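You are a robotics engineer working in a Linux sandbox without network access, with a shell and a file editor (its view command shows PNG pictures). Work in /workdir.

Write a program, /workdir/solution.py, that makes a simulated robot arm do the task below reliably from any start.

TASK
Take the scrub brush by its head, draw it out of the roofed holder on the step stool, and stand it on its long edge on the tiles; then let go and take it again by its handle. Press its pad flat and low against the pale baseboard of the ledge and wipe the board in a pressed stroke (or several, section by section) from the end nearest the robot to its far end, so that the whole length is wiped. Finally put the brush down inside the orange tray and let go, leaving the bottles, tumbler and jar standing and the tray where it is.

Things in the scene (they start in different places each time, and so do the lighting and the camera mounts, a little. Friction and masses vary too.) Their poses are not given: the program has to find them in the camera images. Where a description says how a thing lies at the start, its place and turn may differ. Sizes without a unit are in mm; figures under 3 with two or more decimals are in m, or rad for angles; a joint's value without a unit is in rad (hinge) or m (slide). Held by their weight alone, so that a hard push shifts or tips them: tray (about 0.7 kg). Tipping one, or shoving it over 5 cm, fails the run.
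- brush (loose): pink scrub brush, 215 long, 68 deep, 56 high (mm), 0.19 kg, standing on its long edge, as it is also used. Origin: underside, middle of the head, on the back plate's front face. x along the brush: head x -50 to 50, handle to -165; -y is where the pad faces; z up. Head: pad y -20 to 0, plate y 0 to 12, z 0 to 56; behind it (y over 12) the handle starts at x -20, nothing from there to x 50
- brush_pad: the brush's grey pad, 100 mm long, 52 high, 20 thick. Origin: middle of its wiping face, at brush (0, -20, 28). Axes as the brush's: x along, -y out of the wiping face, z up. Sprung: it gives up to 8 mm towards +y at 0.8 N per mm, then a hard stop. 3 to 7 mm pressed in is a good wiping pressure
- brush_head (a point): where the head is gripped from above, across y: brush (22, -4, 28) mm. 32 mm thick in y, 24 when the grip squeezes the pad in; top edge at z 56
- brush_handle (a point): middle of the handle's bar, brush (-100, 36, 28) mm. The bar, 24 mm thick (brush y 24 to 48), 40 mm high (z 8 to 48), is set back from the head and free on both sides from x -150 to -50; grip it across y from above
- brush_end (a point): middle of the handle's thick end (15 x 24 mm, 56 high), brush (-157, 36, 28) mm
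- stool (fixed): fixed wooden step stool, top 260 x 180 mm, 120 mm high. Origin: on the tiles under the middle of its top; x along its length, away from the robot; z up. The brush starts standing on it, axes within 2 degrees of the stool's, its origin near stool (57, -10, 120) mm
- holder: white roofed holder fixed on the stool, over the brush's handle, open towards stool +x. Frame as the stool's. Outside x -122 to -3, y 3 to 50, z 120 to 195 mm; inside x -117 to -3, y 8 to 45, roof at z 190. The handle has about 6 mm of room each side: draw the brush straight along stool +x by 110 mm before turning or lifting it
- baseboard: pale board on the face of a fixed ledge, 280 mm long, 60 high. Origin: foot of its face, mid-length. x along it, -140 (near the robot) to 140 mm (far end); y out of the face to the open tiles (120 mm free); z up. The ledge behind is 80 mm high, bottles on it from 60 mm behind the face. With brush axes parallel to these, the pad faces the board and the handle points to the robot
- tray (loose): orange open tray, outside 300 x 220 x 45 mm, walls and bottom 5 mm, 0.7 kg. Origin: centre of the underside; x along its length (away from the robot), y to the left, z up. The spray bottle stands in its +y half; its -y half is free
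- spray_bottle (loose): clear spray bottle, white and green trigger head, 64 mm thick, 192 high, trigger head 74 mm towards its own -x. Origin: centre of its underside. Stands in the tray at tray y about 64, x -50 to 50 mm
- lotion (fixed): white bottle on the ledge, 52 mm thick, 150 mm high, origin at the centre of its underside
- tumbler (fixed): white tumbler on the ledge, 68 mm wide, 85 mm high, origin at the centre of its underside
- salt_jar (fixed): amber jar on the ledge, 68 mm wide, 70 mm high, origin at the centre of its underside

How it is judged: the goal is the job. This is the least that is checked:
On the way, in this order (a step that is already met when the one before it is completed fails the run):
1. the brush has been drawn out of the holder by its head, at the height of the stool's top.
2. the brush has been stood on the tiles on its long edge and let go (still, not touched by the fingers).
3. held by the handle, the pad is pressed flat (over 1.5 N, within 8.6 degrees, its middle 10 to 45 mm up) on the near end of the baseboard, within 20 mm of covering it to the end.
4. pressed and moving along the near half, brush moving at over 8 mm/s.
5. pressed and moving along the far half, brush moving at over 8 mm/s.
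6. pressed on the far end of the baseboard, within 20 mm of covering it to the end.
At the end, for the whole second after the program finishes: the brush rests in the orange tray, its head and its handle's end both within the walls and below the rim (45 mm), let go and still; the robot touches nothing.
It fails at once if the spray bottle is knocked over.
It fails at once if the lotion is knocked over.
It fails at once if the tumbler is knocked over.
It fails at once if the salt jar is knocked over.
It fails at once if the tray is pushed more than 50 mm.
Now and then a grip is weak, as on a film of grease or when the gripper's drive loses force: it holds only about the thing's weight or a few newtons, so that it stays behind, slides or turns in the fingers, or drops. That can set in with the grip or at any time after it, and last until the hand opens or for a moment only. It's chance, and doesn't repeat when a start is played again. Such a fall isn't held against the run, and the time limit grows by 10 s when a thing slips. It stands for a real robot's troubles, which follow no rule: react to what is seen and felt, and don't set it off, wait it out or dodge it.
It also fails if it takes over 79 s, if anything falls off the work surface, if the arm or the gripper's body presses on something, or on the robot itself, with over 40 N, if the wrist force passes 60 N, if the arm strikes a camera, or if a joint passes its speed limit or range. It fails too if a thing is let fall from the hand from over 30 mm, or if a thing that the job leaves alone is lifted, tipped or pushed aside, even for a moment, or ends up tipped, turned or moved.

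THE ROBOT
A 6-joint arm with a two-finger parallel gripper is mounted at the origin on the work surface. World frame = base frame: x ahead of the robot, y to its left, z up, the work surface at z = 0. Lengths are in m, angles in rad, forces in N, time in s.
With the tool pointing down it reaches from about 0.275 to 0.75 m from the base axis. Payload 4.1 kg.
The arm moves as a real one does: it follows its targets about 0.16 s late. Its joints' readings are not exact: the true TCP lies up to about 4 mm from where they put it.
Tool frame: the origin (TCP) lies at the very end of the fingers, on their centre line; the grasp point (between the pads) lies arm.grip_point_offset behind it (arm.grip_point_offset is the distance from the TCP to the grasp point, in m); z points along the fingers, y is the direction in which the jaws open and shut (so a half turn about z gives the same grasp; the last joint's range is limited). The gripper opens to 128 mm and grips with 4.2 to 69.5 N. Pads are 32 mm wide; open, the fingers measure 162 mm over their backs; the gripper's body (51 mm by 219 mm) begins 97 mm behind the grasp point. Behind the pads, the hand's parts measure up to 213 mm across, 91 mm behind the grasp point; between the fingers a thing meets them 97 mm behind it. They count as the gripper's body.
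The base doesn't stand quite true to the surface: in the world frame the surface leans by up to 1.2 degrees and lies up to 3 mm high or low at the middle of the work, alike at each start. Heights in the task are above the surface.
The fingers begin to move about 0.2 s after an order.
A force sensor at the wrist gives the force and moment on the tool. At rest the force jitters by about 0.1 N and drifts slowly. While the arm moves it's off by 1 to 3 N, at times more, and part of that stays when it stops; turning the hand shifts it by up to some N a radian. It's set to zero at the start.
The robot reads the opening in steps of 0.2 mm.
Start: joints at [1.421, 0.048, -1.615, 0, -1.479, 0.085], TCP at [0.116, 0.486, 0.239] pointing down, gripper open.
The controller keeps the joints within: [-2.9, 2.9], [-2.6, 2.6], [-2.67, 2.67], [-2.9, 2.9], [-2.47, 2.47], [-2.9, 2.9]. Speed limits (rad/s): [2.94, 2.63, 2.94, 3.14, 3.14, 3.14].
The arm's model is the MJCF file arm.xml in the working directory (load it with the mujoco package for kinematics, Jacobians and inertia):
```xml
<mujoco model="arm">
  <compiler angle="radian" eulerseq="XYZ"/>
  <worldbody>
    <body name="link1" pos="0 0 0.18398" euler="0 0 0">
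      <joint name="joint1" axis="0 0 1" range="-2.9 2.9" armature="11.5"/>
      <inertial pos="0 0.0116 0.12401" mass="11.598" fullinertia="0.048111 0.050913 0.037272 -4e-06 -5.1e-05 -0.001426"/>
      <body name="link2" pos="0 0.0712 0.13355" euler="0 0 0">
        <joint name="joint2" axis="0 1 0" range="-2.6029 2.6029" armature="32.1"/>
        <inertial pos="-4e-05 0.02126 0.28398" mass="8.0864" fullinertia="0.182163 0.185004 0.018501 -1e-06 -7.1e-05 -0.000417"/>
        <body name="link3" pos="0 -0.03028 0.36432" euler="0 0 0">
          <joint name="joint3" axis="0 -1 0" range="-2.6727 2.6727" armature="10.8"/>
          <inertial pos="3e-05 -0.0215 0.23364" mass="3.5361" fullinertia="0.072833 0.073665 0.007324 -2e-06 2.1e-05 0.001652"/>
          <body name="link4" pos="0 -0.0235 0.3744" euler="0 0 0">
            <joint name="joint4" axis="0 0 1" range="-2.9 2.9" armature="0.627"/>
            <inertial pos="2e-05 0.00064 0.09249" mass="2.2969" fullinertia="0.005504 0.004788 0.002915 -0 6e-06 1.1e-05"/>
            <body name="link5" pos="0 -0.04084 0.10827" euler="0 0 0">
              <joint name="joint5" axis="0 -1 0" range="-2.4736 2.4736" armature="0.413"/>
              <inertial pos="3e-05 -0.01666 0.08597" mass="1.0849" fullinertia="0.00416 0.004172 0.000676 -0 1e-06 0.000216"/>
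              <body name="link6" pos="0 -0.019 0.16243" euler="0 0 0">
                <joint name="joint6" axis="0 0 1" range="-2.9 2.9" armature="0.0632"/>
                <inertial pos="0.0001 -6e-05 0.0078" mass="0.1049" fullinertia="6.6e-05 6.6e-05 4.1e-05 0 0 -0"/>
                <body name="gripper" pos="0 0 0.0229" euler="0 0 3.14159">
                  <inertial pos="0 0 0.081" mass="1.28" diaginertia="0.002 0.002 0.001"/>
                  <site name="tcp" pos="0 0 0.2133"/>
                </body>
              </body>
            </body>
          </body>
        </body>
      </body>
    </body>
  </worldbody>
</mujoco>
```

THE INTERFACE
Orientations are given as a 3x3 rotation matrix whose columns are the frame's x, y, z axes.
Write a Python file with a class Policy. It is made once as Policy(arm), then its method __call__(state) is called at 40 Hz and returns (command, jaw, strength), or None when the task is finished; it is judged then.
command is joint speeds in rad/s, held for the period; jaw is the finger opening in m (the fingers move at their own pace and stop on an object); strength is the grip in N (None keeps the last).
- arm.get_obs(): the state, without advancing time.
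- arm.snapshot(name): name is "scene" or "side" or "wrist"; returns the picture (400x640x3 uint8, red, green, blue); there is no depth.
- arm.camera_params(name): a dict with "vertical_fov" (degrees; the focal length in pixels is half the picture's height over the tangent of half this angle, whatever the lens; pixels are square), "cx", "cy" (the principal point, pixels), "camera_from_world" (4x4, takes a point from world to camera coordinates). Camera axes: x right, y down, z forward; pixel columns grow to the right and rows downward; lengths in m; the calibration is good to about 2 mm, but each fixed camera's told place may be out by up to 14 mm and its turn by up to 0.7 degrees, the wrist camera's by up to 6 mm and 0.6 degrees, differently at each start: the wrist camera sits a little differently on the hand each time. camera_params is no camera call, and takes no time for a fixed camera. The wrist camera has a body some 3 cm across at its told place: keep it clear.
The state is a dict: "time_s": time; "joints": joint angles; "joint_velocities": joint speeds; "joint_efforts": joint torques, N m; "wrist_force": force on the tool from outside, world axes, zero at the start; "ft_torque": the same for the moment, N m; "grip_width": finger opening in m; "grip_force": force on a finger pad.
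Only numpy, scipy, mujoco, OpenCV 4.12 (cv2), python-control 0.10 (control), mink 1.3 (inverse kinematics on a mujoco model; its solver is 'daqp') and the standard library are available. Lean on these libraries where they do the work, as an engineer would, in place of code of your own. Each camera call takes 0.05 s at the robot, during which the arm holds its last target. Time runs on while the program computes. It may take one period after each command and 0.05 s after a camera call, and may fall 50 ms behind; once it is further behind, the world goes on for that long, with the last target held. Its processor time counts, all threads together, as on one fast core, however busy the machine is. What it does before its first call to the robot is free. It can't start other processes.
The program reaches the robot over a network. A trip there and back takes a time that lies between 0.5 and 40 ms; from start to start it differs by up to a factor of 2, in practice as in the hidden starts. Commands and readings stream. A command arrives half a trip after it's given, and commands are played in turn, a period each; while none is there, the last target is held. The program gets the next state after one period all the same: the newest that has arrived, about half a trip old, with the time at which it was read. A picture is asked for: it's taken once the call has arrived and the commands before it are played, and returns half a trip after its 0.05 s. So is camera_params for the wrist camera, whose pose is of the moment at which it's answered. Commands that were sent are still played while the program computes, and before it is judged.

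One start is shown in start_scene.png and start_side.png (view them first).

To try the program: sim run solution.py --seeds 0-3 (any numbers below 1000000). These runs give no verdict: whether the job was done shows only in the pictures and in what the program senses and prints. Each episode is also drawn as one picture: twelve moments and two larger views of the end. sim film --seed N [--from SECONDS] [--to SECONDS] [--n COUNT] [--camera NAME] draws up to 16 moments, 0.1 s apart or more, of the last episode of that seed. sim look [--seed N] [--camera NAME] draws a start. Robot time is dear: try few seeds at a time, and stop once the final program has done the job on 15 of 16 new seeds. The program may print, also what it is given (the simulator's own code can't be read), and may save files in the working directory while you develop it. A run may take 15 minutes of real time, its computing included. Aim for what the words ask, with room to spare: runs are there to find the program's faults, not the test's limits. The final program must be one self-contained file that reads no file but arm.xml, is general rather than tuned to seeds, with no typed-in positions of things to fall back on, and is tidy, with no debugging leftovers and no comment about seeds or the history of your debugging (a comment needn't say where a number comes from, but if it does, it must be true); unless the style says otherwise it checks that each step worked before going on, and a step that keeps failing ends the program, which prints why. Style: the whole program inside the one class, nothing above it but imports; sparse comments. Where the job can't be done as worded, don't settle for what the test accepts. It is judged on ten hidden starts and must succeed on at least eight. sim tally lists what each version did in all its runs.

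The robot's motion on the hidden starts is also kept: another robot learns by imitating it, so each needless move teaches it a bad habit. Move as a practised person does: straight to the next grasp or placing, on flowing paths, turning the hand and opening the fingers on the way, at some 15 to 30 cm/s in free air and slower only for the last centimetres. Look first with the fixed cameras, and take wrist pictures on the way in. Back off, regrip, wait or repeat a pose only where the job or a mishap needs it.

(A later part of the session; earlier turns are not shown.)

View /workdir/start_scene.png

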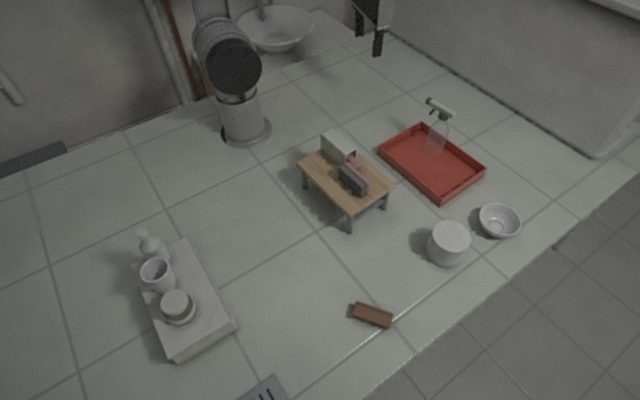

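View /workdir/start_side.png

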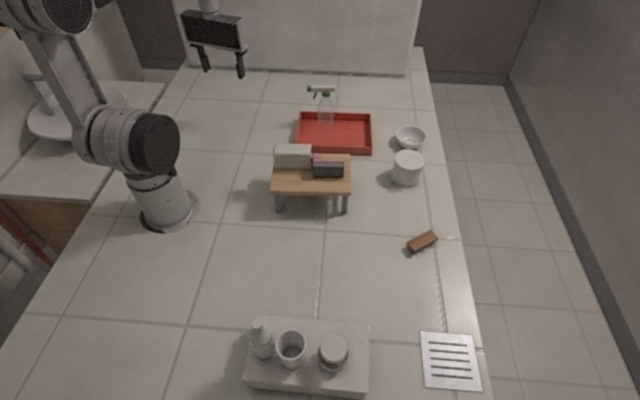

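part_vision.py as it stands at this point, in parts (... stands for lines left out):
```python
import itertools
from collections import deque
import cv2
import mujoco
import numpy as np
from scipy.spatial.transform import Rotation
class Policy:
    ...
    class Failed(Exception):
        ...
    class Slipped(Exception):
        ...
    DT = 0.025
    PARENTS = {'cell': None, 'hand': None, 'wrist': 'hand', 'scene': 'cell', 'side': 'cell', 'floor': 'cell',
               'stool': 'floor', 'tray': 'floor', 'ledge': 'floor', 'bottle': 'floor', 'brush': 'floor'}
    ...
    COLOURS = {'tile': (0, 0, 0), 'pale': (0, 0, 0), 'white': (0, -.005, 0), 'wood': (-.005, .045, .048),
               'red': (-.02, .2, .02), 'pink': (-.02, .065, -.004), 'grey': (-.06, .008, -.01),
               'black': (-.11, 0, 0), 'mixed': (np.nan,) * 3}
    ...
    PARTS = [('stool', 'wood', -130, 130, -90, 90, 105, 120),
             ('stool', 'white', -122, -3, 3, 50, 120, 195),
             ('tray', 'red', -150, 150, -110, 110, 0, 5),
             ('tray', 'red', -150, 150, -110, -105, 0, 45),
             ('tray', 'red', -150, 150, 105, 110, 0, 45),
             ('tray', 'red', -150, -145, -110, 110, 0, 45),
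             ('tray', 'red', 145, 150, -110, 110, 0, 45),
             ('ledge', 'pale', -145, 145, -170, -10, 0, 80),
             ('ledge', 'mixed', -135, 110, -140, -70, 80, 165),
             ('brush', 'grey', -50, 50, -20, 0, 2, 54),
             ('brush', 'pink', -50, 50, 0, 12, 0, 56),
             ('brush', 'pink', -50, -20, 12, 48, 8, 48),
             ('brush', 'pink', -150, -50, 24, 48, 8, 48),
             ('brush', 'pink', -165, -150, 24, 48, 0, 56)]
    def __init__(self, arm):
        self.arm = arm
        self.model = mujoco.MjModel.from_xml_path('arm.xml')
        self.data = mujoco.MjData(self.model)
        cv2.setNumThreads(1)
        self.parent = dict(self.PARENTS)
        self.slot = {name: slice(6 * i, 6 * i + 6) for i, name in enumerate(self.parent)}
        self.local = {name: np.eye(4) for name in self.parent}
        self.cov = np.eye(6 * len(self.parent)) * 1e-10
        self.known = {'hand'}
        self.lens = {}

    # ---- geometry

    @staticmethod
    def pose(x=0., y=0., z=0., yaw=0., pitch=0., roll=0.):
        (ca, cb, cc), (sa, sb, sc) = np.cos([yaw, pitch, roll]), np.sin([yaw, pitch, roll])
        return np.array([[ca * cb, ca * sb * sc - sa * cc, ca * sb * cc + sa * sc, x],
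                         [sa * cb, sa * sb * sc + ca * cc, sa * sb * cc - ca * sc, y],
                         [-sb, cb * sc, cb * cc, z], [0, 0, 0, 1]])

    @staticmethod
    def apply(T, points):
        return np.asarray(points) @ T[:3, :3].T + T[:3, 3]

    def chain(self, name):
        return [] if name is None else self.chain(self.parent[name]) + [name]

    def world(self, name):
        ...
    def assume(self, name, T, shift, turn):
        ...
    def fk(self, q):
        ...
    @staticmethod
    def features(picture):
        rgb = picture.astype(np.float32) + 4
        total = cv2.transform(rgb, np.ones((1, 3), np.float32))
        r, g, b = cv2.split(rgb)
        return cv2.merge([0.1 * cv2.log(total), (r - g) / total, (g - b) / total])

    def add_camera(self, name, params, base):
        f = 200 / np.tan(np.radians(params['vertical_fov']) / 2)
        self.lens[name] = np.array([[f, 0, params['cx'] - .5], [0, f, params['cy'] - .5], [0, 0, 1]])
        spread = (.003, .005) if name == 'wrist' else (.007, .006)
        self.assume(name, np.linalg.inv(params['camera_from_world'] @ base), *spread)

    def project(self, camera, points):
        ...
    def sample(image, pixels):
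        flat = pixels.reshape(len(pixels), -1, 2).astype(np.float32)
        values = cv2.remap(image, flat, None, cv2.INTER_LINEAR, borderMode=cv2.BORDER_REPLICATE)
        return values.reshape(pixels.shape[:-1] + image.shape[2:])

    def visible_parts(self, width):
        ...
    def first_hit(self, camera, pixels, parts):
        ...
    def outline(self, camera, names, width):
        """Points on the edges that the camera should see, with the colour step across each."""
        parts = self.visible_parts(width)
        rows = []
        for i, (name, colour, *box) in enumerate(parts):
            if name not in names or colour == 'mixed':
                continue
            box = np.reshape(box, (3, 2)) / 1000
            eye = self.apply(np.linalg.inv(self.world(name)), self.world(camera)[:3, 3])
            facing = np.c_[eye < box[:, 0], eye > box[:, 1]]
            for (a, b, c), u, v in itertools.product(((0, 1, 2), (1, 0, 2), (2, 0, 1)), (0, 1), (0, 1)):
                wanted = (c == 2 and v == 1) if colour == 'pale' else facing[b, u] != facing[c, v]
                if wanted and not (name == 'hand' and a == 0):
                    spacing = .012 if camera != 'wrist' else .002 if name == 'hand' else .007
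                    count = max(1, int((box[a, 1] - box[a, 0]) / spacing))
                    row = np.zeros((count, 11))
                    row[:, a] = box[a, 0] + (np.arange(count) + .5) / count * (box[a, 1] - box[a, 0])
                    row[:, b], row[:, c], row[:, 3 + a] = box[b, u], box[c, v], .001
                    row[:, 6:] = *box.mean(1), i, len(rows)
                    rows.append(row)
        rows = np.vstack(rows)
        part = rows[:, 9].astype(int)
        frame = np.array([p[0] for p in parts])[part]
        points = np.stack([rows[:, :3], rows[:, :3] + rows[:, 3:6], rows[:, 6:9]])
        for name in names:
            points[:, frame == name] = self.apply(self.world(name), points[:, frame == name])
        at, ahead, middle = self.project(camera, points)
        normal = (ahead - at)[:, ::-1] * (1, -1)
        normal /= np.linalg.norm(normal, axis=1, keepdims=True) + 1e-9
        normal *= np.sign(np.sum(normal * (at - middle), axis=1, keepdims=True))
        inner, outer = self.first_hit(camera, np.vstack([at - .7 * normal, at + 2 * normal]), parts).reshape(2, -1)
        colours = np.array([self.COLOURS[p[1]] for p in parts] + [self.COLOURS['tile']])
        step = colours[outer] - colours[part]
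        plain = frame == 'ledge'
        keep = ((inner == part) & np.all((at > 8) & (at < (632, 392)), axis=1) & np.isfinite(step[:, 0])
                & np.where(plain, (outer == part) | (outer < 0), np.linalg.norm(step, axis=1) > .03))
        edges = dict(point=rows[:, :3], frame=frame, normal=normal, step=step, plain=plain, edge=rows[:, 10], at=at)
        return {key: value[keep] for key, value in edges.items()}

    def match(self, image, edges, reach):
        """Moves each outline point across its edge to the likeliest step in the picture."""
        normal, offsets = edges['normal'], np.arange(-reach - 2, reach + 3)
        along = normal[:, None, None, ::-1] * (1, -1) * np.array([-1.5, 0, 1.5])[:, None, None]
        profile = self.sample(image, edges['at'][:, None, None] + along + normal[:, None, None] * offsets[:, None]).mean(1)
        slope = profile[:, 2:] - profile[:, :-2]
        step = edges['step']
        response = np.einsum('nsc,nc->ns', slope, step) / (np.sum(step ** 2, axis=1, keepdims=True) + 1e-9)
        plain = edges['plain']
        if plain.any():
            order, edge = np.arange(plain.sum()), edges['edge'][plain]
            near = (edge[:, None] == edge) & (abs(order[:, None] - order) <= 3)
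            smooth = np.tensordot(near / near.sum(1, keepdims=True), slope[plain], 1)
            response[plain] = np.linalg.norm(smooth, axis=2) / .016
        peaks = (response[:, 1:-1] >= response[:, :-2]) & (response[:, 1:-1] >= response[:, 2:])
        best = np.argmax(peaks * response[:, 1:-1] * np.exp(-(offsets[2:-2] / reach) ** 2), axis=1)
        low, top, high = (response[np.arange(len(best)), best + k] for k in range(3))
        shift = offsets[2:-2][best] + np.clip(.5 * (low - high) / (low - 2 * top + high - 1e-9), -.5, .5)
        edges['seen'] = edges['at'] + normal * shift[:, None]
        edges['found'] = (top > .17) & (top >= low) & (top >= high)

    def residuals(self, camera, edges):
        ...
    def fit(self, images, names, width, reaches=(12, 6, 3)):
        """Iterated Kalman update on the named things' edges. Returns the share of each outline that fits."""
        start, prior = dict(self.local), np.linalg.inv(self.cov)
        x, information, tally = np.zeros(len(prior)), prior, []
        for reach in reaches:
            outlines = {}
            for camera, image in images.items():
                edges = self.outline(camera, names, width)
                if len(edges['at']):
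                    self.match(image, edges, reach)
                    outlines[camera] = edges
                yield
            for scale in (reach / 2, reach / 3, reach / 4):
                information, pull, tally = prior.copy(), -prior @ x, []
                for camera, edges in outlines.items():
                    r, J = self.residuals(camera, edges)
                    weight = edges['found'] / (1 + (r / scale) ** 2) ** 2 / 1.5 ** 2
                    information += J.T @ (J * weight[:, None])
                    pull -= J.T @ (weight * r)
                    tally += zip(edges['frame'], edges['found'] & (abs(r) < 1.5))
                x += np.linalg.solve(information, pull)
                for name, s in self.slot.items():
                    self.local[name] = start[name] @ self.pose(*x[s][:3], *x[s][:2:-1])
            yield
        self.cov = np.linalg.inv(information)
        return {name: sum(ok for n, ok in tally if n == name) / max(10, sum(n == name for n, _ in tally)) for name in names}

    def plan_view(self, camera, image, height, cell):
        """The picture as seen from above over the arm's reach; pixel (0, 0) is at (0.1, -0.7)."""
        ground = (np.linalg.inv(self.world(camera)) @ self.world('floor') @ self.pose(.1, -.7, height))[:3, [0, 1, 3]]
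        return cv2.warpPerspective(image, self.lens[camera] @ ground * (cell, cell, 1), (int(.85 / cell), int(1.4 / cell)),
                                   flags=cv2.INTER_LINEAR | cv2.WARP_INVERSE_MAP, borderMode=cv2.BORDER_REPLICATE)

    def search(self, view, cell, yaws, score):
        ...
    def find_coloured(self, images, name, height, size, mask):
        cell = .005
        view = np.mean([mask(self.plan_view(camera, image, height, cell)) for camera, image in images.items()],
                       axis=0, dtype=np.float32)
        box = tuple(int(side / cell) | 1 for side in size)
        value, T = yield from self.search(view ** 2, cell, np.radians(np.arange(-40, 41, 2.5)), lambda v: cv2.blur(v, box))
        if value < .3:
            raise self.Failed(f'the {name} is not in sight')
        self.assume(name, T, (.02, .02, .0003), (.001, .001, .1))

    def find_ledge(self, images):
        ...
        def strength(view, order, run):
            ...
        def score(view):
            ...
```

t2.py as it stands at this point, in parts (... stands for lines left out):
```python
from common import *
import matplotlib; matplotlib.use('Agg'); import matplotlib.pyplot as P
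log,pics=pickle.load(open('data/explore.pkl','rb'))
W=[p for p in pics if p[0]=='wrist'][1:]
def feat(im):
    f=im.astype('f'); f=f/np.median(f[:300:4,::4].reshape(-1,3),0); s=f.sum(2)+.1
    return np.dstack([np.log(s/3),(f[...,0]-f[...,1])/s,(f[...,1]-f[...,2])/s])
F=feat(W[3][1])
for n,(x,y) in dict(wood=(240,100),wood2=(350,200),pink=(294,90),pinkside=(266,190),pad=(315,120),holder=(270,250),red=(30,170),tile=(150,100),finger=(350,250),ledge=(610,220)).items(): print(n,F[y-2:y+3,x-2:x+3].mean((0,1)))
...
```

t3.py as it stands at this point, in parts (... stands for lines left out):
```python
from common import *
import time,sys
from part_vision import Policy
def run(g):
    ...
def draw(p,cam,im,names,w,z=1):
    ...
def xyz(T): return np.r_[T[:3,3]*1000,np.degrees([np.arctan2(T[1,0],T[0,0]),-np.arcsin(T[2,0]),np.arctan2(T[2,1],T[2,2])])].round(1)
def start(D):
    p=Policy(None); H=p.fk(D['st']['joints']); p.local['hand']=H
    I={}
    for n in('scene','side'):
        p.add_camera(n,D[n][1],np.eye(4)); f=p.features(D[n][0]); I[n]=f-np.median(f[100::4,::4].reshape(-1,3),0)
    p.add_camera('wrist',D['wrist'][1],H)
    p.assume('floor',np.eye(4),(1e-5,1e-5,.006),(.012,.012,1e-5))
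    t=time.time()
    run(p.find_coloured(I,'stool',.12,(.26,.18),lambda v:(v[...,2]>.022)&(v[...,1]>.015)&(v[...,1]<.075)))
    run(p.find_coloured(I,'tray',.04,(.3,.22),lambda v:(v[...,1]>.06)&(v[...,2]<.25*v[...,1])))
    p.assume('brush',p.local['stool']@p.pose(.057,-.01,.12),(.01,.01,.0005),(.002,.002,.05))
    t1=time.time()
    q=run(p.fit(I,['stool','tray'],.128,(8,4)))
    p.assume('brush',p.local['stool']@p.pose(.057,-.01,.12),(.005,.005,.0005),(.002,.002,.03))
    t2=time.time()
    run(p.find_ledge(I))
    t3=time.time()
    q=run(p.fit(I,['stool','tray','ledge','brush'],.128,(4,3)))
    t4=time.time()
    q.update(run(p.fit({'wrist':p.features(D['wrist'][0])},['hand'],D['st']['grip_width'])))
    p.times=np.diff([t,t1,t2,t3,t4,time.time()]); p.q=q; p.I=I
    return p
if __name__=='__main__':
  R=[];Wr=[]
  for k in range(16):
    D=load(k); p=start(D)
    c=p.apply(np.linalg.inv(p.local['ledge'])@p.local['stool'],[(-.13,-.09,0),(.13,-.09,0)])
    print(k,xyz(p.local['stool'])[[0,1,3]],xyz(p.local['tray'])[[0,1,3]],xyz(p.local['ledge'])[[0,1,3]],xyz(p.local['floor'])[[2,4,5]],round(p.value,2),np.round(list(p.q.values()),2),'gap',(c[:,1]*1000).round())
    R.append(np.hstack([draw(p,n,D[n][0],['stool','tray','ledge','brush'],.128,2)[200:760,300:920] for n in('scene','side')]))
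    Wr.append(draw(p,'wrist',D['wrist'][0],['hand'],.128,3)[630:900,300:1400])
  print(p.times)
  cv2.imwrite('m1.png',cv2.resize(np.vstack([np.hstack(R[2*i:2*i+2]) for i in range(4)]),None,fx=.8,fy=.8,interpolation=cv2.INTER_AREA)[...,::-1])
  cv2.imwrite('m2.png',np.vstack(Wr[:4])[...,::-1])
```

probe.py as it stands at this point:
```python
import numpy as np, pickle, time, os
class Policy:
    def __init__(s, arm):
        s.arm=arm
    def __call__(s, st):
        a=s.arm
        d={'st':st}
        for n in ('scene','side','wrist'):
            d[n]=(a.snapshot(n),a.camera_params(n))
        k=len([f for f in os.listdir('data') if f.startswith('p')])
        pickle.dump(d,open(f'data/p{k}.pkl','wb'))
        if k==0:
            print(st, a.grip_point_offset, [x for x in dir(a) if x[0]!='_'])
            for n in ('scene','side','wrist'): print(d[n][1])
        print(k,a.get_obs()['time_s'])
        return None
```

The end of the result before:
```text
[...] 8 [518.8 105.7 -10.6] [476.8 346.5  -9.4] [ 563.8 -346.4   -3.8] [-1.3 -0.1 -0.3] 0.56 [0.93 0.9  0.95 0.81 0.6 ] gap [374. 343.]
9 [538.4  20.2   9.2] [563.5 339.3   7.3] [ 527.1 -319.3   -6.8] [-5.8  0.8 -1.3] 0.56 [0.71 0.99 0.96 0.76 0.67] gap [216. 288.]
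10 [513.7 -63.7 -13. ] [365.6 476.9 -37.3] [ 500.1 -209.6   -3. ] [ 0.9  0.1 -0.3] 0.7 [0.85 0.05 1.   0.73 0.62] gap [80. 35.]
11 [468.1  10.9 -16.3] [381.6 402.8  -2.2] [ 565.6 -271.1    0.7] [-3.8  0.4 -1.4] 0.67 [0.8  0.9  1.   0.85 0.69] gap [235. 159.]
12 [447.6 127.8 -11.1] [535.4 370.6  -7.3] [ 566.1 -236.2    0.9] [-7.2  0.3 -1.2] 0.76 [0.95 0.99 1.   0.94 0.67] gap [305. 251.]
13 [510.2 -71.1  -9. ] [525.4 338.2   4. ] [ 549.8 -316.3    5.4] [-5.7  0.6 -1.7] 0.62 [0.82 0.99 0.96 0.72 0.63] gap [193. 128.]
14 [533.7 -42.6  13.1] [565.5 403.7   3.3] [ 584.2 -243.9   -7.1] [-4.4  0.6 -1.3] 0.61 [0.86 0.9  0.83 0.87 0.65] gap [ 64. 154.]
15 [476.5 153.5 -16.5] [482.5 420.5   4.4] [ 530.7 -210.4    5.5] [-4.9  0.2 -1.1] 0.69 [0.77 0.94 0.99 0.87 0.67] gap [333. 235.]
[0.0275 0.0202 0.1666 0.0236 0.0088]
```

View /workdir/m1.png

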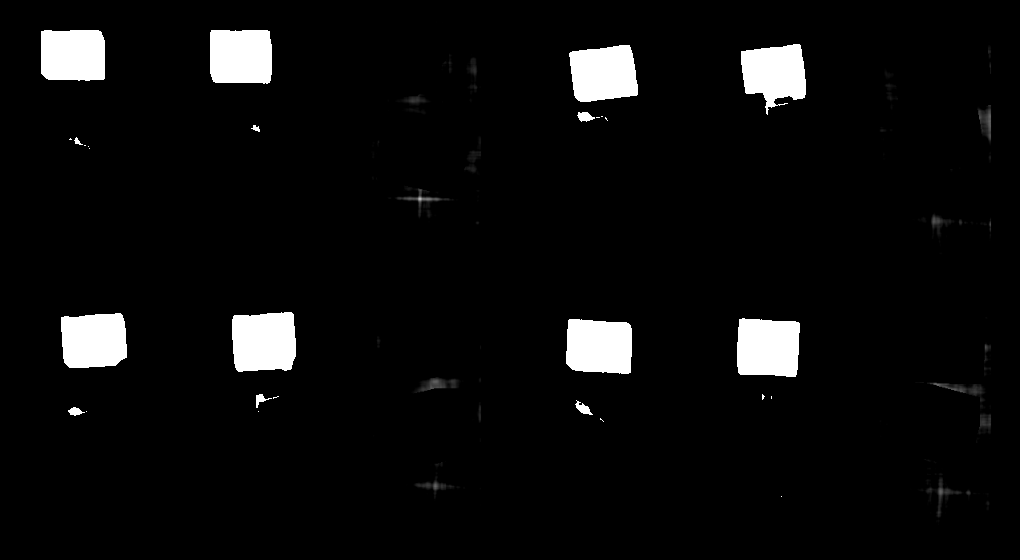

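```bash
cd /workdir; python - <<'E'
s=open('part_vision.py').read()
s=s.replace("lambda v: cv2.blur(v, box))","lambda v: cv2.blur(v, box, borderType=cv2.BORDER_CONSTANT))")
s=s.replace("(.1, -.7)","(-.05, -.7)").replace("self.pose(.1, -.7, height)","self.pose(-.05, -.7, height)").replace("int(.85 / cell)","int(1.1 / cell)")
open('part_vision.py','w').write(s)
E
cat > t4.py <<'E'
from t3 import *
from scipy.interpolate import CubicHermiteSpline as CH
log,pics=pickle.load(open('data/explore.pkl','rb'))
D={n:(pics[i][1],pics[i][2]) for i,n in enumerate(('scene','side','wrist'))}; D['st']=log[0][0]
p=start(D); print(xyz(p.local['floor']),xyz(p.local['stool']),xyz(p.local['ledge']))
R=[]
names=['stool','tray','ledge','brush']
for k,(n,im,cp,t0,t1,ob,i) in enumerate(pics[3:-1]):
    a,b=log[i][0],ob
    sp=CH([a['time_s'],b['time_s']],[a['joints'],b['joints']],[a['joint_velocities'],b['joint_velocities']])
    H=p.fk(sp(t1-.05)); v=(p.fk(sp(t1-.04))-H)[:3,3]/.01; mv=np.linalg.norm(v)>.03
    p.assume('hand',H,.001 if not mv else .006,.002)
    s=p.slot['cell']; p.cov[s,s]+=np.diag([.0005]*3+[.001]*3)**2
    F=p.features(im); q=run(p.fit({'wrist':F},names,ob['grip_width']))
    dH=(p.local['hand']-H)[:3,3]
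    print(k,np.round(list(q.values()),2),'dH',(dH*1000).round(1),'dt',(dH@v/(v@v)).round(3) if mv else '', (t1-t0).__round__(3),'floor',xyz(p.world('floor'))[2:],'stool',xyz(p.world('stool'))[:4],'ledge',xyz(p.world('ledge'))[:4])
    R.append(draw(p,'wrist',im,names,ob['grip_width'],2)[:640])
    if k in(2,3,5,6):
        e=p.outline('wrist',names,ob['grip_width']); p.match(F,e,6); r,J=p.residuals('wrist',e)
        for ed in np.unique(e['edge']):
            m=(e['edge']==ed)&e['found']
            if m.sum()>2: print('    ',e['frame'][m][0],(e['point'][m].min(0)*1000).round(),(e['point'][m].max(0)*1000).round(),'out px',-np.median(r[m]).round(1))
    if k==8: L8=p.plan_view('wrist',im,0,.001)
print(xyz(np.linalg.inv(p.local['stool'])@p.local['brush']))
cv2.imwrite('m1.png',np.vstack([np.hstack([R[3],R[5]]),np.hstack([R[6],R[8]])])[::1,::1,::-1])
E
OMP_NUM_THREADS=1 python t4.py
```

View /workdir/m1.png

```text
[-0.  -0.1 -8.9 -0.   0.5 -1.6] [568.  34.   0.  18.  -0.   0.] [ 621.2 -275.1   -0.     0.4    0.    -0. ]
0 [0.56 0.92 1.   0.57] dH [-0.3  0.   0. ] dt  0.083 floor [-8.5  0.   0.3 -0.9] stool [567.2  38.5 -12.2  15.7] ledge [ 620.8 -272.1   -7.7    0.6]
1 [0.56 0.92 1.   0.52] dH [-0.1 -0.3 -0.2] dt 0.002 0.083 floor [-7.3  0.   0.3 -0.8] stool [567.7  39.6 -11.4  15.6] ledge [ 620.9 -270.8   -7.2    0.7]
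2 [0.65 0.85 1.   0.83] dH [ 1.  -1.  -0.7] dt  0.083 floor [-5.1  0.1  0.3 -0.9] stool [565.8  42.6  -8.7  15.9] ledge [ 619.6 -267.2   -4.6    0.9]
     stool [-91. -90. 120.] [112. -90. 120.] out px 1.1
     stool [-126.   90.  120.] [126.  90. 120.] out px 0.7
     stool [-130.  -58.  120.] [-130.   86.  120.] out px 2.7
     stool [-118.    3.  120.] [ -7.   3. 120.] out px 0.1
     stool [-98.  50. 195.] [ -7.  50. 195.] out px 1.9
     stool [ -3.  50. 124.] [ -3.  50. 191.] out px -2.9
     tray [-118. -110.    0.] [ 146. -110.    0.] out px 0.2
     tray [ 150. -110.   11.] [ 150. -110.   41.] out px 0.3
     tray [-150.  -50.   45.] [-150.    0.   45.] out px 0.2
     tray [150. -99.  45.] [150. -50.  45.] out px 2.8
     ledge [-141.  -10.   80.] [120. -10.  80.] out px 0.0
     ledge [-145. -101.   80.] [-145.  -14.   80.] out px -0.0
     brush [-46. -20.  54.] [ 39. -20.  54.] out px 0.9
     brush [-46.   0.  54.] [46.  0. 54.] out px -0.2
     brush [-11.  12.  56.] [46. 12. 56.] out px -0.4
     brush [-50.   0.  32.] [-50.   0.  52.] out px -1.9
     brush [50.  0. 18.] [50.  0. 38.] out px 0.5
     brush [-46.  48.  48.] [-24.  48.  48.] out px 0.6
     brush [-20.  16.  48.] [-20.  44.  48.] out px 0.7
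3 [0.72 0.95 1.   0.71] dH [-0.3 -1.6 -0.7] dt -0.001 0.083 floor [-4.5  0.1  0.4 -0.9] stool [565.6  42.7  -8.6  15.9] ledge [ 619.5 -267.1   -4.3    1. ]
     stool [-112.  -90.  120.] [126. -90. 120.] out px 2.4
     stool [-112.   90.  120.] [126.  90. 120.] out px 0.3
     stool [130. -86. 120.] [130.  86. 120.] out px -0.0
     stool [-118.    3.  120.] [ -7.   3. 120.] out px 0.2
     stool [-77.  50. 195.] [ -7.  50. 195.] out px 1.9
     tray [-132. -110.    0.] [ 146. -110.    0.] out px 0.2
     tray [ 150. -110.   11.] [ 150. -110.   41.] out px -2.1
     tray [150. -99.  45.] [150. -50.  45.] out px 0.3
     ledge [-127.  -10.   80.] [141. -10.  80.] out px 0.0
     brush [-46. -20.  54.] [ 46. -20.  54.] out px 1.0
     brush [-46.   0.  54.] [46.  0. 54.] out px -0.3
     brush [-11.  12.  56.] [46. 12. 56.] out px -0.0
     brush [-46.  48.  48.] [-24.  48.  48.] out px 0.9
     brush [-20.  23.   8.] [-20.  44.   8.] out px -3.0
     brush [-20.  48.  12.] [-20.  48.  44.] out px -3.2
4 [0.98 0.81 0.85 0.58] dH [ 1.2 -0.1 -0.1] dt  0.092 floor [-4.2  0.1  0.4 -0.9] stool [564.   42.9  -8.3  15.9] ledge [ 618.1 -266.7   -4.     1. ]
5 [0.98 1.   1.   0.75] dH [ 0.5 -0.6 -3.2] dt -0.0 0.092 floor [-4.1  0.1  0.3 -1. ] stool [564.   43.   -8.1  15.9] ledge [ 618.2 -266.4   -3.5    1.1]
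     stool [-84. -90. 105.] [126. -90. 105.] out px 0.7
     stool [ -7.  90. 120.] [126.  90. 120.] out px 0.0
     stool [130. -86. 120.] [130.  86. 120.] out px 0.1
     stool [-62.   3. 120.] [-48.   3. 120.] out px -2.0
     tray [ -82. -110.    0.] [ 146. -110.    0.] out px 0.1
     ledge [-92. -10.  80.] [141. -10.  80.] out px -0.0
     ledge [ 145. -108.   80.] [145. -14.  80.] out px 0.0
     brush [-46. -20.   2.] [ 46. -20.   2.] out px -1.5
     brush [-32.   0.  54.] [46.  0. 54.] out px 1.4
     brush [-50. -20.   6.] [-50. -20.  50.] out px -0.4
     brush [ 50. -20.   6.] [ 50. -20.  50.] out px -1.1
     brush [-11.  12.  56.] [46. 12. 56.] out px 0.1
     brush [-39.  48.  48.] [-24.  48.  48.] out px 0.2
     brush [-20.  48.  12.] [-20.  48.  44.] out px -3.9
6 [0.46 0.   1.   0.29] dH [ 0.4  1.3 -2.3] dt  0.092 floor [-1.3  0.1  0.2 -1.2] stool [562.9  39.5  -4.3  15.9] ledge [ 616.7 -271.4    1.4    1.1]
     stool [-105.  -90.  105.] [119. -90. 105.] out px -0.9
     stool [-130.    7.  120.] [-130.   22.  120.] out px -0.2
     stool [130. -58. 120.] [130. -14. 120.] out px -2.5
     stool [-112.    3.  120.] [ -7.   3. 120.] out px -5.3
     stool [ -3.   3. 124.] [ -3.   3. 169.] out px 0.6
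     ledge [-141.  -10.   80.] [ 92. -10.  80.] out px -1.1
     ledge [-145.  -72.   80.] [-145.  -14.   80.] out px -0.1
     brush [-46. -20.   2.] [ 46. -20.   2.] out px -4.8
     brush [-46.   0.  54.] [-32.   0.  54.] out px 4.9
     brush [-50.   0.   6.] [-50.   0.  50.] out px 1.1
     brush [ 50. -20.   6.] [ 50. -20.  28.] out px -4.0
7 [0. 0. 1. 0.] dH [ 0.   0.8 -0.6] dt  0.092 floor [-0.   0.   0.2 -1.3] stool [562.9  38.3  -2.8  15.8] ledge [ 616.7 -272.6    3.4    1.1]
8 [0.57 0.   1.   0.  ] dH [-0.8 -0.7 -1. ] dt  0.083 floor [ 1.4  0.2  0.2 -1.4] stool [563.7  39.7  -0.8  15.9] ledge [ 618.2 -271.     5.8    1.2]
9 [0.85 0.94 0.58 0.68] dH [ 0.5 -0.8 -0.9] dt  0.083 floor [ 2.7  0.2  0.1 -1.7] stool [563.4  40.5   0.9  16. ] ledge [ 618.5 -269.9    9.     1.3]
10 [0.97 0.88 1.   0.  ] dH [-0.3  0.2 -0.3] dt  0.083 floor [ 3.1  0.2  0.1 -1.8] stool [563.5  40.    1.1  15.9] ledge [ 618.5 -270.4    9.8    1.3]
[ 56.4 -10.8 120.5   0.4  -0.    0. ]
```

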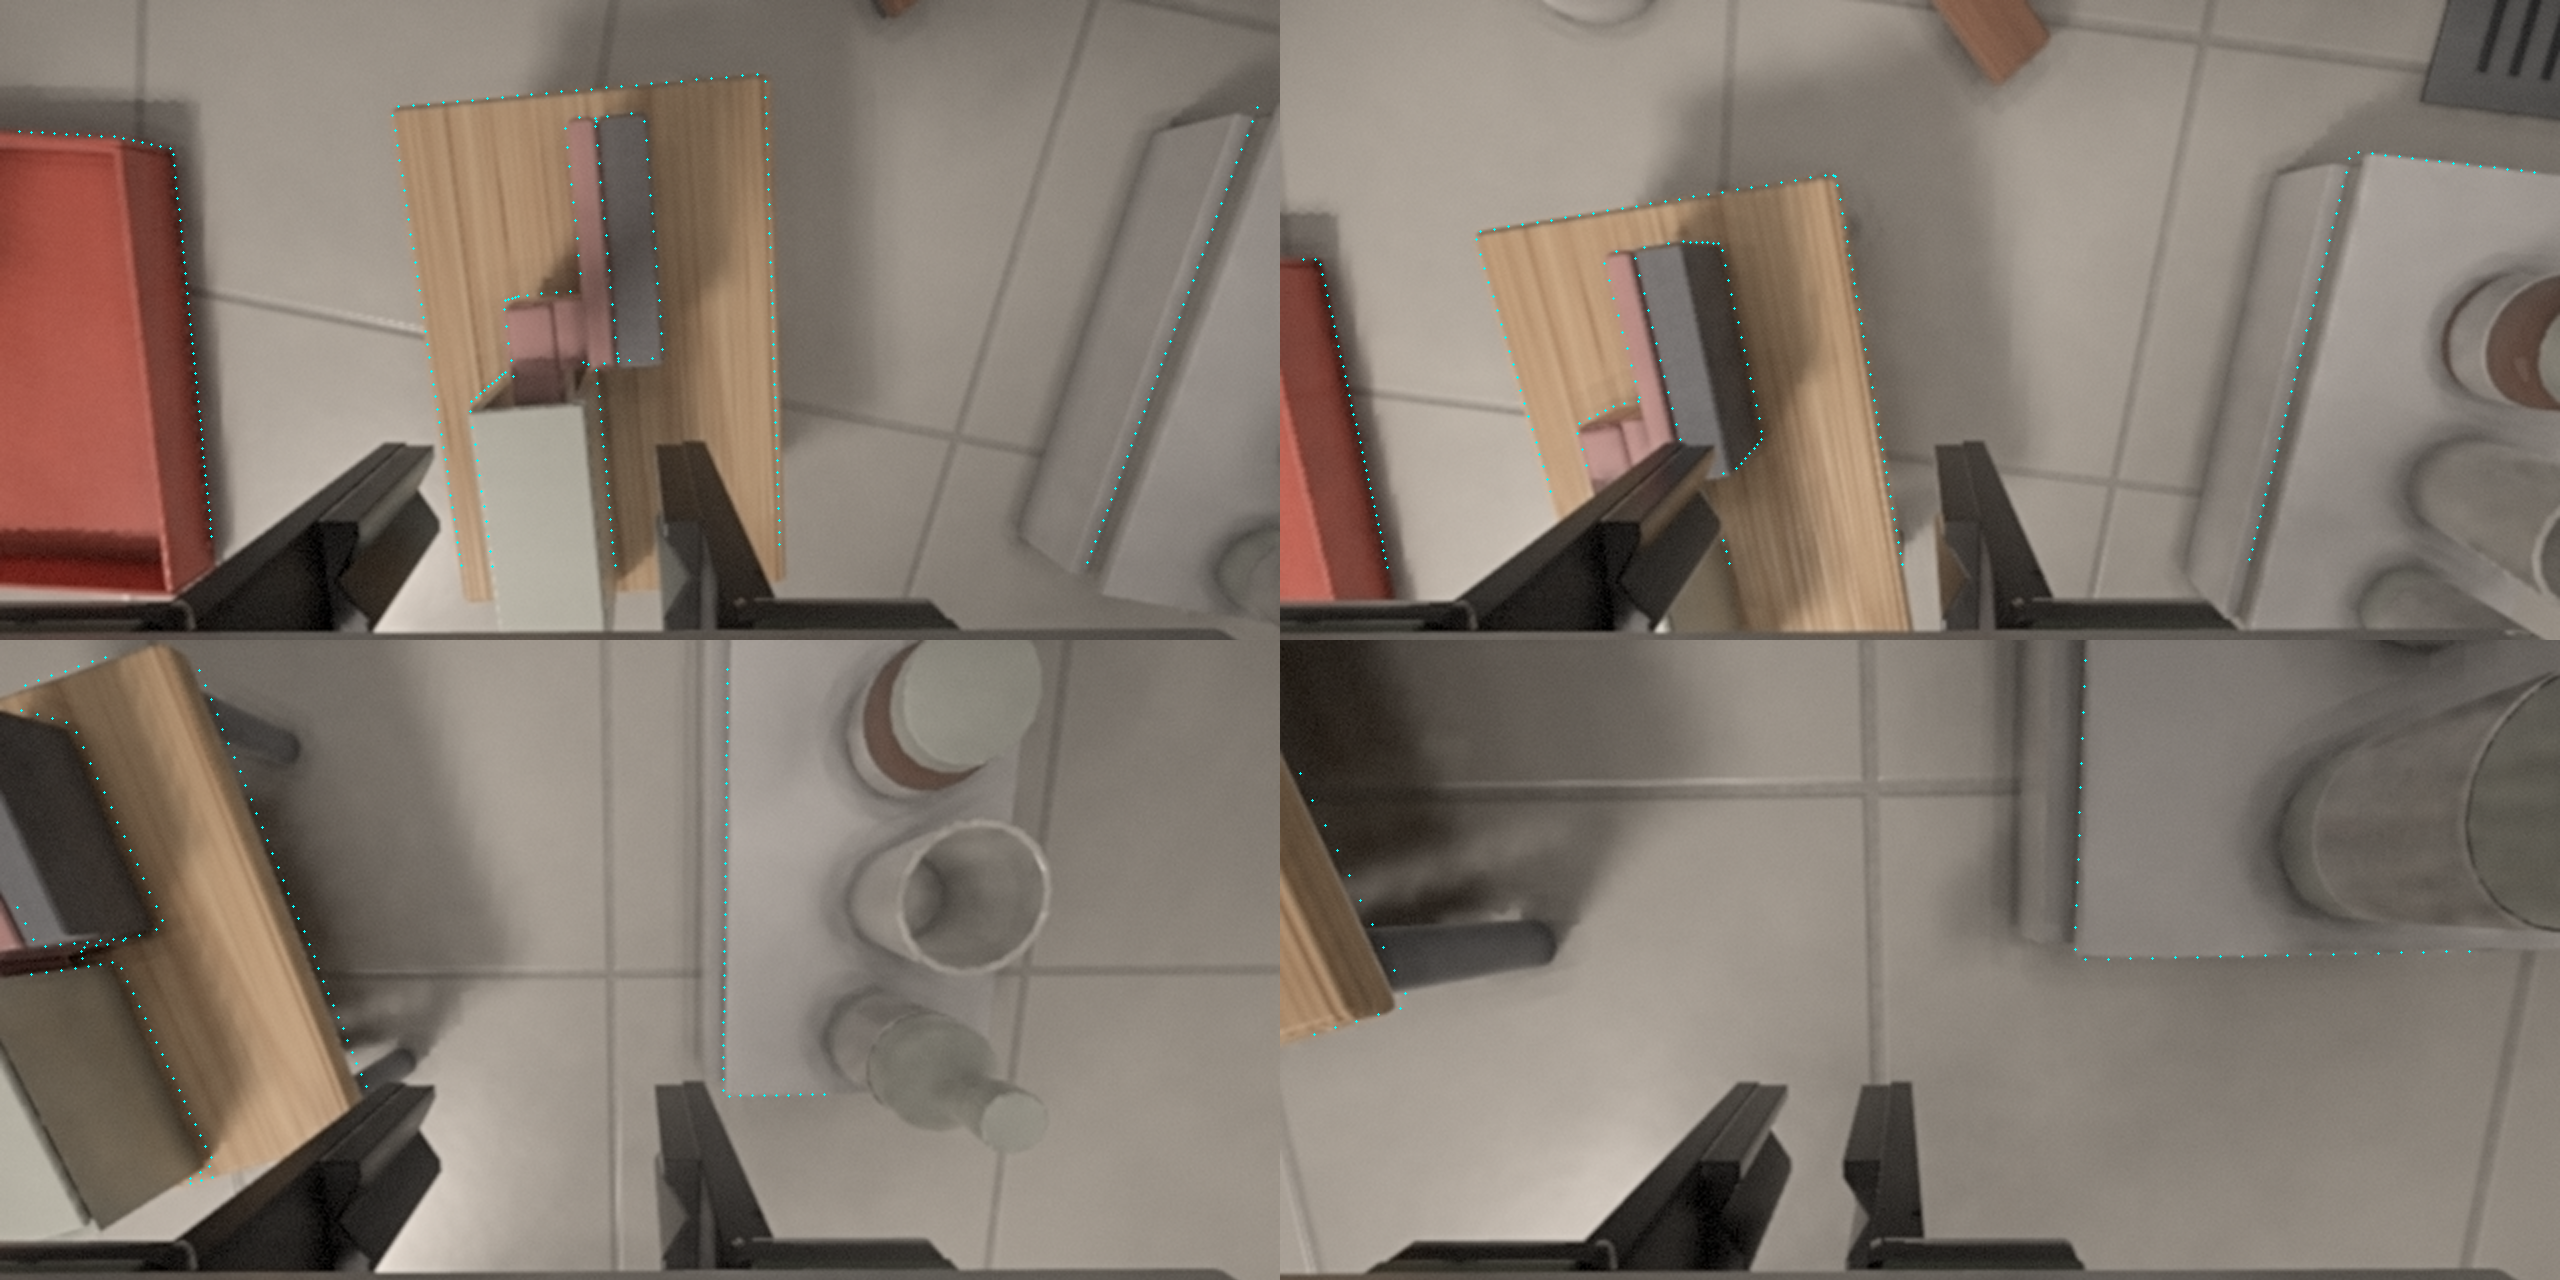

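```bash
cd /workdir; python - <<'E'
s=open('part_vision.py').read()
a=s.index('    @staticmethod\n    def features'); b=s.index('    def add_camera')
s=s[:a]+'''    def balance(self, camera, picture):
        """The picture scaled so that the tiles are white."""
        pixels = picture[:300:6, ::6].reshape(-1, 3).astype(np.float32) + 1
        white = self.white.setdefault(camera, np.median(pixels, axis=0))
        ratio = pixels / white
        tiles = pixels[np.ptp(ratio, axis=1) < .08 * ratio.mean(1)]
        if len(tiles) > 300:
            white = tiles.mean(0)
        return cv2.transform(picture.astype(np.float32), np.diag(1 / white))

    @staticmethod
    def features(rgb):
        r, g, b = np.moveaxis(rgb, -1, 0)
        total = r + g + b + .1
        return np.stack([.1 * np.log(total / 3), (r - g) / total, (g - b) / total], axis=-1)

'''+s[b:]
s=s.replace("        self.lens = {}\n","        self.lens, self.white = {}, {}\n")
s=s.replace("""        slope = profile[:, 2:] - profile[:, :-2]
""","""        if reach > 3:
            profile = self.features(profile)
        else:  # a linear scale puts a blurred edge where it really is
            profile = profile @ np.array([[.1, 1, 0], [.1, -1, 1], [.1, 0, -1]]) / (profile.sum(2).mean(1) + .1)[:, None, None]
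        slope = profile[:, 2:] - profile[:, :-2]
""")
s=s.replace("""            response[plain] = np.linalg.norm(smooth, axis=2) / .016
""","""            response[plain] = np.where(edges['crease'][plain, None], -smooth[..., 0], np.linalg.norm(smooth, axis=2)) / .016
""")
s=s.replace("plain=plain, edge=","plain=plain, crease=outer == part, edge=")
s=s.replace("""weight = edges['found'] / (1 + (r / scale) ** 2) ** 2 / 1.5 ** 2
""","""shared = np.bincount(edges['edge'])[edges['edge']]
                    weight = edges['found'] / (1 + (r / scale) ** 2) ** 2 / (.5 + .15 * shared)
""").replace("edge=rows[:, 10]","edge=rows[:, 10].astype(int)")
s=s.replace("return cv2.warpPerspective(image,","return self.features(cv2.warpPerspective(image,").replace("borderMode=cv2.BORDER_REPLICATE)\n\n    def search","borderMode=cv2.BORDER_REPLICATE))\n\n    def search")
open('part_vision.py','w').write(s)
s=open('t3.py').read()
s=s.replace("f=p.features(D[n][0]); I[n]=f-np.median(f[100::4,::4].reshape(-1,3),0)","I[n]=p.balance(n,D[n][0])").replace("p.features(D['wrist'][0])","p.balance('wrist',D['wrist'][0])").replace("(8,4)))","(8,6,4)))").replace("(4,3)))","(4,3,3)))")
s=s.replace("    R.append(np.hstack","""    for n in ('scene','side','wrist'):
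        e=p.outline(n,['stool','tray','ledge','brush'] if n!='wrist' else ['hand'],D['st']['grip_width']); p.match(p.I[n] if n!='wrist' else p.balance(n,D[n][0]),e,3); r,J=p.residuals(n,e)
        for ed in np.unique(e['edge']):
            m=(e['edge']==ed)&e['found']
            if m.sum()>1:
                P=e['point'][m]; key=(n,e['frame'][m][0],tuple(str(round(P[0,i]*1000)) if np.ptp(P[:,i])<1e-6 else '*' for i in range(3))); ST.setdefault(key,[]).append(-np.median(r[m]))
    R.append(np.hstack""").replace("R=[];Wr=[]","R=[];Wr=[];ST={}").replace("  print(p.times)","""  print(p.times)
  for k in sorted(ST):
    if len(ST[k])>5: print(k[0],k[1],' '.join(k[2]),len(ST[k]),np.median(ST[k]).round(2),np.std(ST[k]).round(2))""")
open('t3.py','w').write(s)
s=open('t4.py').read()
s=s.replace("p.features(im)","p.balance('wrist',im)").replace("p.match(F,e,6)","p.match(F,e,3)")
s=s.replace("    F=p.bal","    for o in names: s=p.slot[o]; p.cov[s,s]+=np.diag([.0005,.0005,0,0,0,.002])**2\n    F=p.bal")
open('t4.py','w').write(s)
E
export OMP_NUM_THREADS=1; python t3.py; python t4.py
```

```text
0 [510.9 -90.  -17.9] [515.2 304.8   1.7] [ 587.3 -228.    -8.6] [ 0.7  0.8 -1.3] 0.73 [0.91 0.93 0.95 0.88 0.59] gap [57. 15.]
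1 [566.2  40.2  17.1] [465.3 448.3   7.7] [ 619.3 -272.1    0.6] [-7.5  0.5 -1.2] 0.74 [0.7  0.93 1.   0.93 0.59] gap [190. 264.]
2 [517.5 -15.1 -14.8] [540.8 377.4  -3.1] [ 555.3 -272.1   -6. ] [-6.7  0.4 -1.1] 0.58 [0.98 0.98 0.85 0.82 0.57] gap [183. 143.]
3 [479.2 -16.8   2.6] [547.  361.5   6.9] [ 579.3 -335.     0.3] [-7.   0.7 -1.7] 0.69 [0.97 0.97 0.96 0.87 0.66] gap [224. 234.]
4 [564.4  39.3  -7.9] [475.  364.8   3.4] [ 543.  -227.6   -4.3] [-2.5  0.5 -1.4] 0.61 [0.94 0.97 0.92 0.84 0.78] gap [186. 170.]
5 [483.9  77.2 -14.4] [524.2 396.4   0.1] [ 603.1 -249.8   -0.1] [-1.6  0.6 -1.1] 0.59 [0.86 0.95 0.83 0.91 0.62] gap [272. 207.]
6 [513.1 -75.7  -4.3] [451.  252.4   4.7] [ 565.  -312.3    6.1] [-4.2  0.3 -1.4] 0.66 [0.9  0.88 0.96 0.89 0.63] gap [176. 129.]
7 [528.1 -26.3   9.3] [403.4 324.2  -8.4] [ 594.6 -254.9   -4.4] [-5.6  0.4 -1.5] 0.71 [0.93 0.99 1.   0.8  0.61] gap [105. 166.]
8 [517.2 108.6  -9.9] [475.7 357.6  -7.8] [ 558.1 -346.1   -3.7] [ 1.4  0.5 -1.1] 0.57 [0.95 0.93 0.81 0.91 0.57] gap [376. 348.]
9 [536.6  22.6   9.3] [561.8 338.    6.9] [ 525.8 -318.    -7. ] [-4.4  0.5 -1.2] 0.56 [0.9  0.96 0.98 0.74 0.64] gap [216. 290.]
10 [510.4 -60.8 -12.8] [447.  444.7  -0.1] [ 498.4 -210.    -3. ] [-1.   0.3 -1.1] 0.7 [0.87 0.77 1.   0.77 0.62] gap [83. 39.]
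11 [462.9  12.5 -17. ] [380.2 401.3  -1.6] [ 563.9 -272.9    0.8] [-1.   0.5 -1.5] 0.61 [0.9  0.92 0.82 0.9  0.51] gap [241. 161.]
12 [447.4 128.9 -11. ] [535.1 371.5  -7.2] [ 565.7 -235.4    1. ] [-6.9  0.3 -1.1] 0.76 [0.92 0.97 1.   0.94 0.67] gap [305. 251.]
13 [509.1 -68.8  -9.1] [525.1 338.5   3.9] [ 549.1 -314.3    5.4] [-4.2  0.6 -1.5] 0.6 [0.94 0.96 0.84 0.82 0.63] gap [193. 129.]
14 [532.2 -39.5  12.9] [566.1 405.5   3.1] [ 581.7 -243.6   -6.4] [-4.5  0.6 -1.2] 0.64 [0.95 0.92 0.9  0.92 0.65] gap [ 69. 155.]
15 [473.5 160.3 -16.7] [482.3 426.7   4.4] [ 529.2 -208.7    5.7] [-4.   0.4 -1.1] 0.71 [0.94 0.99 0.99 0.92 0.65] gap [339. 240.]
[0.0262 0.0204 0.1436 0.0316 0.0071]
scene brush * -20 2 16 0.12 0.15
scene brush * 0 54 16 0.78 0.4
scene brush * 12 56 16 0.33 0.63
scene brush * 48 48 14 0.23 0.49
scene brush -20 48 * 16 -0.79 0.28
scene brush -50 -20 * 16 -0.03 0.22
scene brush 50 0 * 15 0.7 1.11
scene brush 50 12 * 16 -0.46 0.33
scene ledge * -10 80 16 -0.16 0.45
scene ledge * -170 80 16 -1.02 0.76
scene ledge -145 * 80 16 -0.08 0.22
scene ledge 145 * 80 16 0.06 0.42
scene stool * -90 105 16 0.04 0.48
scene stool * 3 120 13 -0.07 0.75
scene stool * 50 195 9 -0.06 0.08
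scene stool * 90 120 16 0.25 0.24
scene stool -130 * 120 16 0.21 0.14
scene stool -3 50 * 10 0.25 0.51
scene stool 130 * 105 16 -0.36 0.4
scene tray * -110 0 15 -0.15 0.09
scene tray * 110 45 16 0.43 0.15
scene tray -150 * 45 16 0.48 0.19
scene tray -150 -110 * 12 0.08 0.18
scene tray 150 * 0 17 -0.34 0.44
scene tray 150 110 * 16 -0.17 0.29
side brush * -20 2 16 0.05 0.23
side brush * 0 54 16 0.52 0.47
side brush * 12 56 16 -0.12 0.31
side brush * 48 48 13 0.35 0.71
side brush -20 48 * 10 -0.3 0.38
side brush -50 -20 * 12 -0.06 0.64
side brush 50 -20 * 6 0.19 0.31
side brush 50 0 * 10 0.62 0.3
side brush 50 12 * 7 0.04 0.13
side ledge * -10 80 16 -0.81 0.25
side ledge * -170 80 16 -0.13 0.1
side ledge -145 * 80 15 -0.12 0.49
side ledge 145 * 80 16 -0.26 0.39
side stool * -90 105 16 -0.01 0.55
side stool * 3 120 15 -0.45 0.71
side stool * 50 195 11 0.12 0.35
side stool * 90 120 16 0.02 0.25
side stool -130 * 120 15 0.3 0.25
side stool -3 50 * 6 -0.54 0.36
side stool 130 * 105 9 0.35 0.39
side stool 130 * 120 7 0.23 0.21
side tray * -110 0 15 -0.02 0.11
side tray * 110 45 16 0.12 0.09
side tray -150 * 45 16 0.36 0.24
side tray -150 -110 * 12 0.43 0.31
side tray 150 * 45 11 0.34 0.21
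side tray 150 -110 * 11 0.14 0.71
wrist hand -16 -64 * 16 -3.01 0.31
wrist hand -16 64 * 16 -2.31 1.03
wrist hand 16 * 0 32 -0.02 0.59
wrist hand 16 -81 * 16 -0.04 0.14
wrist hand 16 81 * 16 -0.02 1.12
[ 0.   0.  -7.5 -0.   0.5 -1.2] [566.2  40.2   0.   17.1  -0.    0. ] [ 619.3 -272.1   -0.     0.6    0.     0. ]
0 [0.99 1.   1.   0.7 ] dH [-0.2  0.  -0.4] dt  0.083 floor [-0.1  0.   0.3 -0.8] stool [565.6  42.9  -4.   15.8] ledge [ 620.6 -270.7   -0.     0.7]
1 [0.99 1.   1.   0.61] dH [-0.1  0.3 -0.9] dt 0.001 0.083 floor [ 0.8  0.   0.4 -0.7] stool [565.4  43.4  -3.9  15.7] ledge [ 620.9 -270.5   -0.2    0.8]
2 [0.82 1.   1.   0.71] dH [ 0.3 -0.  -0.5] dt  0.083 floor [ 1.9  0.   0.4 -0.8] stool [564.7  43.2  -2.9  15.7] ledge [ 620.3 -270.1    0.9    0.9]
     stool [-91. -90. 120.] [112. -90. 120.] out px 0.2
     stool [-126.   90.  120.] [126.  90. 120.] out px -0.2
     stool [-130.  -58.  120.] [-130.   86.  120.] out px 0.0
     stool [-118.    3.  120.] [ -7.   3. 120.] out px -1.1
     stool [-98.  50. 195.] [ -7.  50. 195.] out px 0.5
     stool [ -3.  50. 139.] [ -3.  50. 191.] out px -1.6
     tray [-111. -110.    0.] [ 146. -110.    0.] out px 0.1
     tray [ 150. -110.   11.] [ 150. -110.   41.] out px 0.0
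     tray [-150.  -43.   45.] [-150.   -7.   45.] out px 0.8
     tray [150. -99.  45.] [150. -50.  45.] out px 0.1
     ledge [-141.  -10.   80.] [ 92. -10.  80.] out px 0.0
     ledge [-145. -101.   80.] [-145.  -14.   80.] out px -0.0
     brush [-46. -20.  54.] [ 39. -20.  54.] out px 0.3
     brush [-46.   0.  54.] [39.  0. 54.] out px 1.7
     brush [-11.  12.  56.] [39. 12. 56.] out px -0.6
     brush [-50.   0.  32.] [-50.   0.  52.] out px -2.0
     brush [50.  0. 10.] [50.  0. 32.] out px -1.1
     brush [-46.  48.  48.] [-24.  48.  48.] out px 0.2
     brush [-20.  16.  48.] [-20.  44.  48.] out px 0.1
3 [0.82 1.   1.   0.74] dH [ 0.6  0.2 -0.5] dt 0.003 0.083 floor [ 2.2  0.   0.4 -0.8] stool [564.8  43.1  -2.7  15.7] ledge [ 620.3 -269.6    1.2    1. ]
     stool [-112.  -90.  120.] [126. -90. 120.] out px 0.1
     stool [-105.   90.  120.] [126.  90. 120.] out px -0.3
     stool [130. -86. 120.] [130.  86. 120.] out px 0.1
     stool [-70.  50. 195.] [ -7.  50. 195.] out px 0.7
     stool [ -3.  50. 154.] [ -3.  50. 191.] out px -1.0
     tray [-125. -110.    0.] [ 146. -110.    0.] out px 0.1
     tray [ 150. -110.   11.] [ 150. -110.   41.] out px -0.1
     tray [150. -99.  45.] [150. -57.  45.] out px 0.1
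     ledge [-127.  -10.   80.] [120. -10.  80.] out px 0.1
     brush [-46. -20.  54.] [ 46. -20.  54.] out px 0.5
     brush [-46.   0.  54.] [46.  0. 54.] out px 1.1
     brush [-11.  12.  56.] [46. 12. 56.] out px -0.7
     brush [-46.  48.  48.] [-24.  48.  48.] out px 0.1
     brush [-20.  23.   8.] [-20.  44.   8.] out px -1.6
     brush [-20.  48.  12.] [-20.  48.  44.] out px -0.7
4 [1.   0.76 1.   0.71] dH [0.9 0.4 0. ] dt  0.092 floor [ 2.4  0.   0.5 -0.8] stool [563.6  42.2  -2.9  15.6] ledge [ 618.7 -270.5    0.9    1. ]
5 [0.96 1.   0.62 0.73] dH [ 0.8 -0.6 -0.6] dt 0.0 0.092 floor [ 2.6 -0.   0.5 -0.8] stool [563.6  42.3  -3.2  15.6] ledge [ 618.3 -271.3    0.6    0.9]
     stool [-84. -90. 105.] [126. -90. 105.] out px -0.6
     stool [ -7.  90. 120.] [126.  90. 120.] out px -0.4
     stool [130. -86. 120.] [130.  86. 120.] out px 0.1
     tray [ -82. -110.    0.] [ 146. -110.    0.] out px -0.1
     ledge [-92. -10.  80.] [141. -10.  80.] out px -1.5
     ledge [ 145. -101.   80.] [145. -14.  80.] out px -0.1
     brush [-46. -20.   2.] [ 46. -20.   2.] out px -0.4
     brush [-32.   0.  54.] [46.  0. 54.] out px 2.8
     brush [-50. -20.   6.] [-50. -20.  50.] out px -1.3
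     brush [ 50. -20.   6.] [ 50. -20.  50.] out px -0.1
     brush [-11.  12.  56.] [46. 12. 56.] out px -0.3
     brush [-39.  48.  48.] [-24.  48.  48.] out px -0.3
     brush [-20.  48.  12.] [-20.  48.  44.] out px -1.3
6 [0.92 0.   1.   0.68] dH [ 0.6 -0.5 -0.9] dt  0.092 floor [ 3.9  0.   0.5 -0.8] stool [562.6  43.3  -2.   15.5] ledge [ 617.7 -272.5    1.9    0.9]
     stool [-105.  -90.  105.] [126. -90. 105.] out px -1.0
     stool [-130.    7.  120.] [-130.   29.  120.] out px -0.1
     stool [130. -58. 120.] [130. -14. 120.] out px -1.8
     stool [-112.    3.  120.] [ -7.   3. 120.] out px -0.3
     stool [ -3.   3. 124.] [ -3.   3. 169.] out px 0.3
     ledge [-141.  -10.   80.] [ 92. -10.  80.] out px -0.6
     ledge [-145.  -72.   80.] [-145.  -14.   80.] out px -0.1
     brush [-46. -20.   2.] [ 46. -20.   2.] out px -0.2
     brush [-50.   0.   6.] [-50.   0.  28.] out px -0.3
     brush [ 50. -20.   6.] [ 50. -20.  21.] out px -0.2
7 [0.55 0.   1.   0.  ] dH [ 0.1  0.3 -0.2] dt  0.092 floor [ 4.2  0.   0.5 -0.8] stool [562.6  42.8  -1.5  15.5] ledge [ 617.6 -273.2    2.6    0.9]
8 [1. 0. 1. 0.] dH [-0.3 -0.9 -0.4] dt  0.083 floor [ 5.   0.1  0.5 -0.8] stool [562.8  44.2  -0.4  15.5] ledge [ 618.5 -271.6    3.7    0.9]
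9 [0.93 0.98 1.   0.62] dH [ 0.4 -0.3 -0.6] dt  0.083 floor [ 5.6  0.1  0.5 -1. ] stool [562.6  44.7   0.2  15.6] ledge [ 618.4 -271.5    5.     1. ]
10 [0.84 1.   1.   0.  ] dH [-0.6  0.6  0.6] dt  0.083 floor [ 5.5  0.1  0.5 -1. ] stool [563.3  42.9  -0.1  15.6] ledge [ 618.6 -272.1    4.7    0.9]
[ 55.6  -9.9 120.6   1.    0.    0. ]
```

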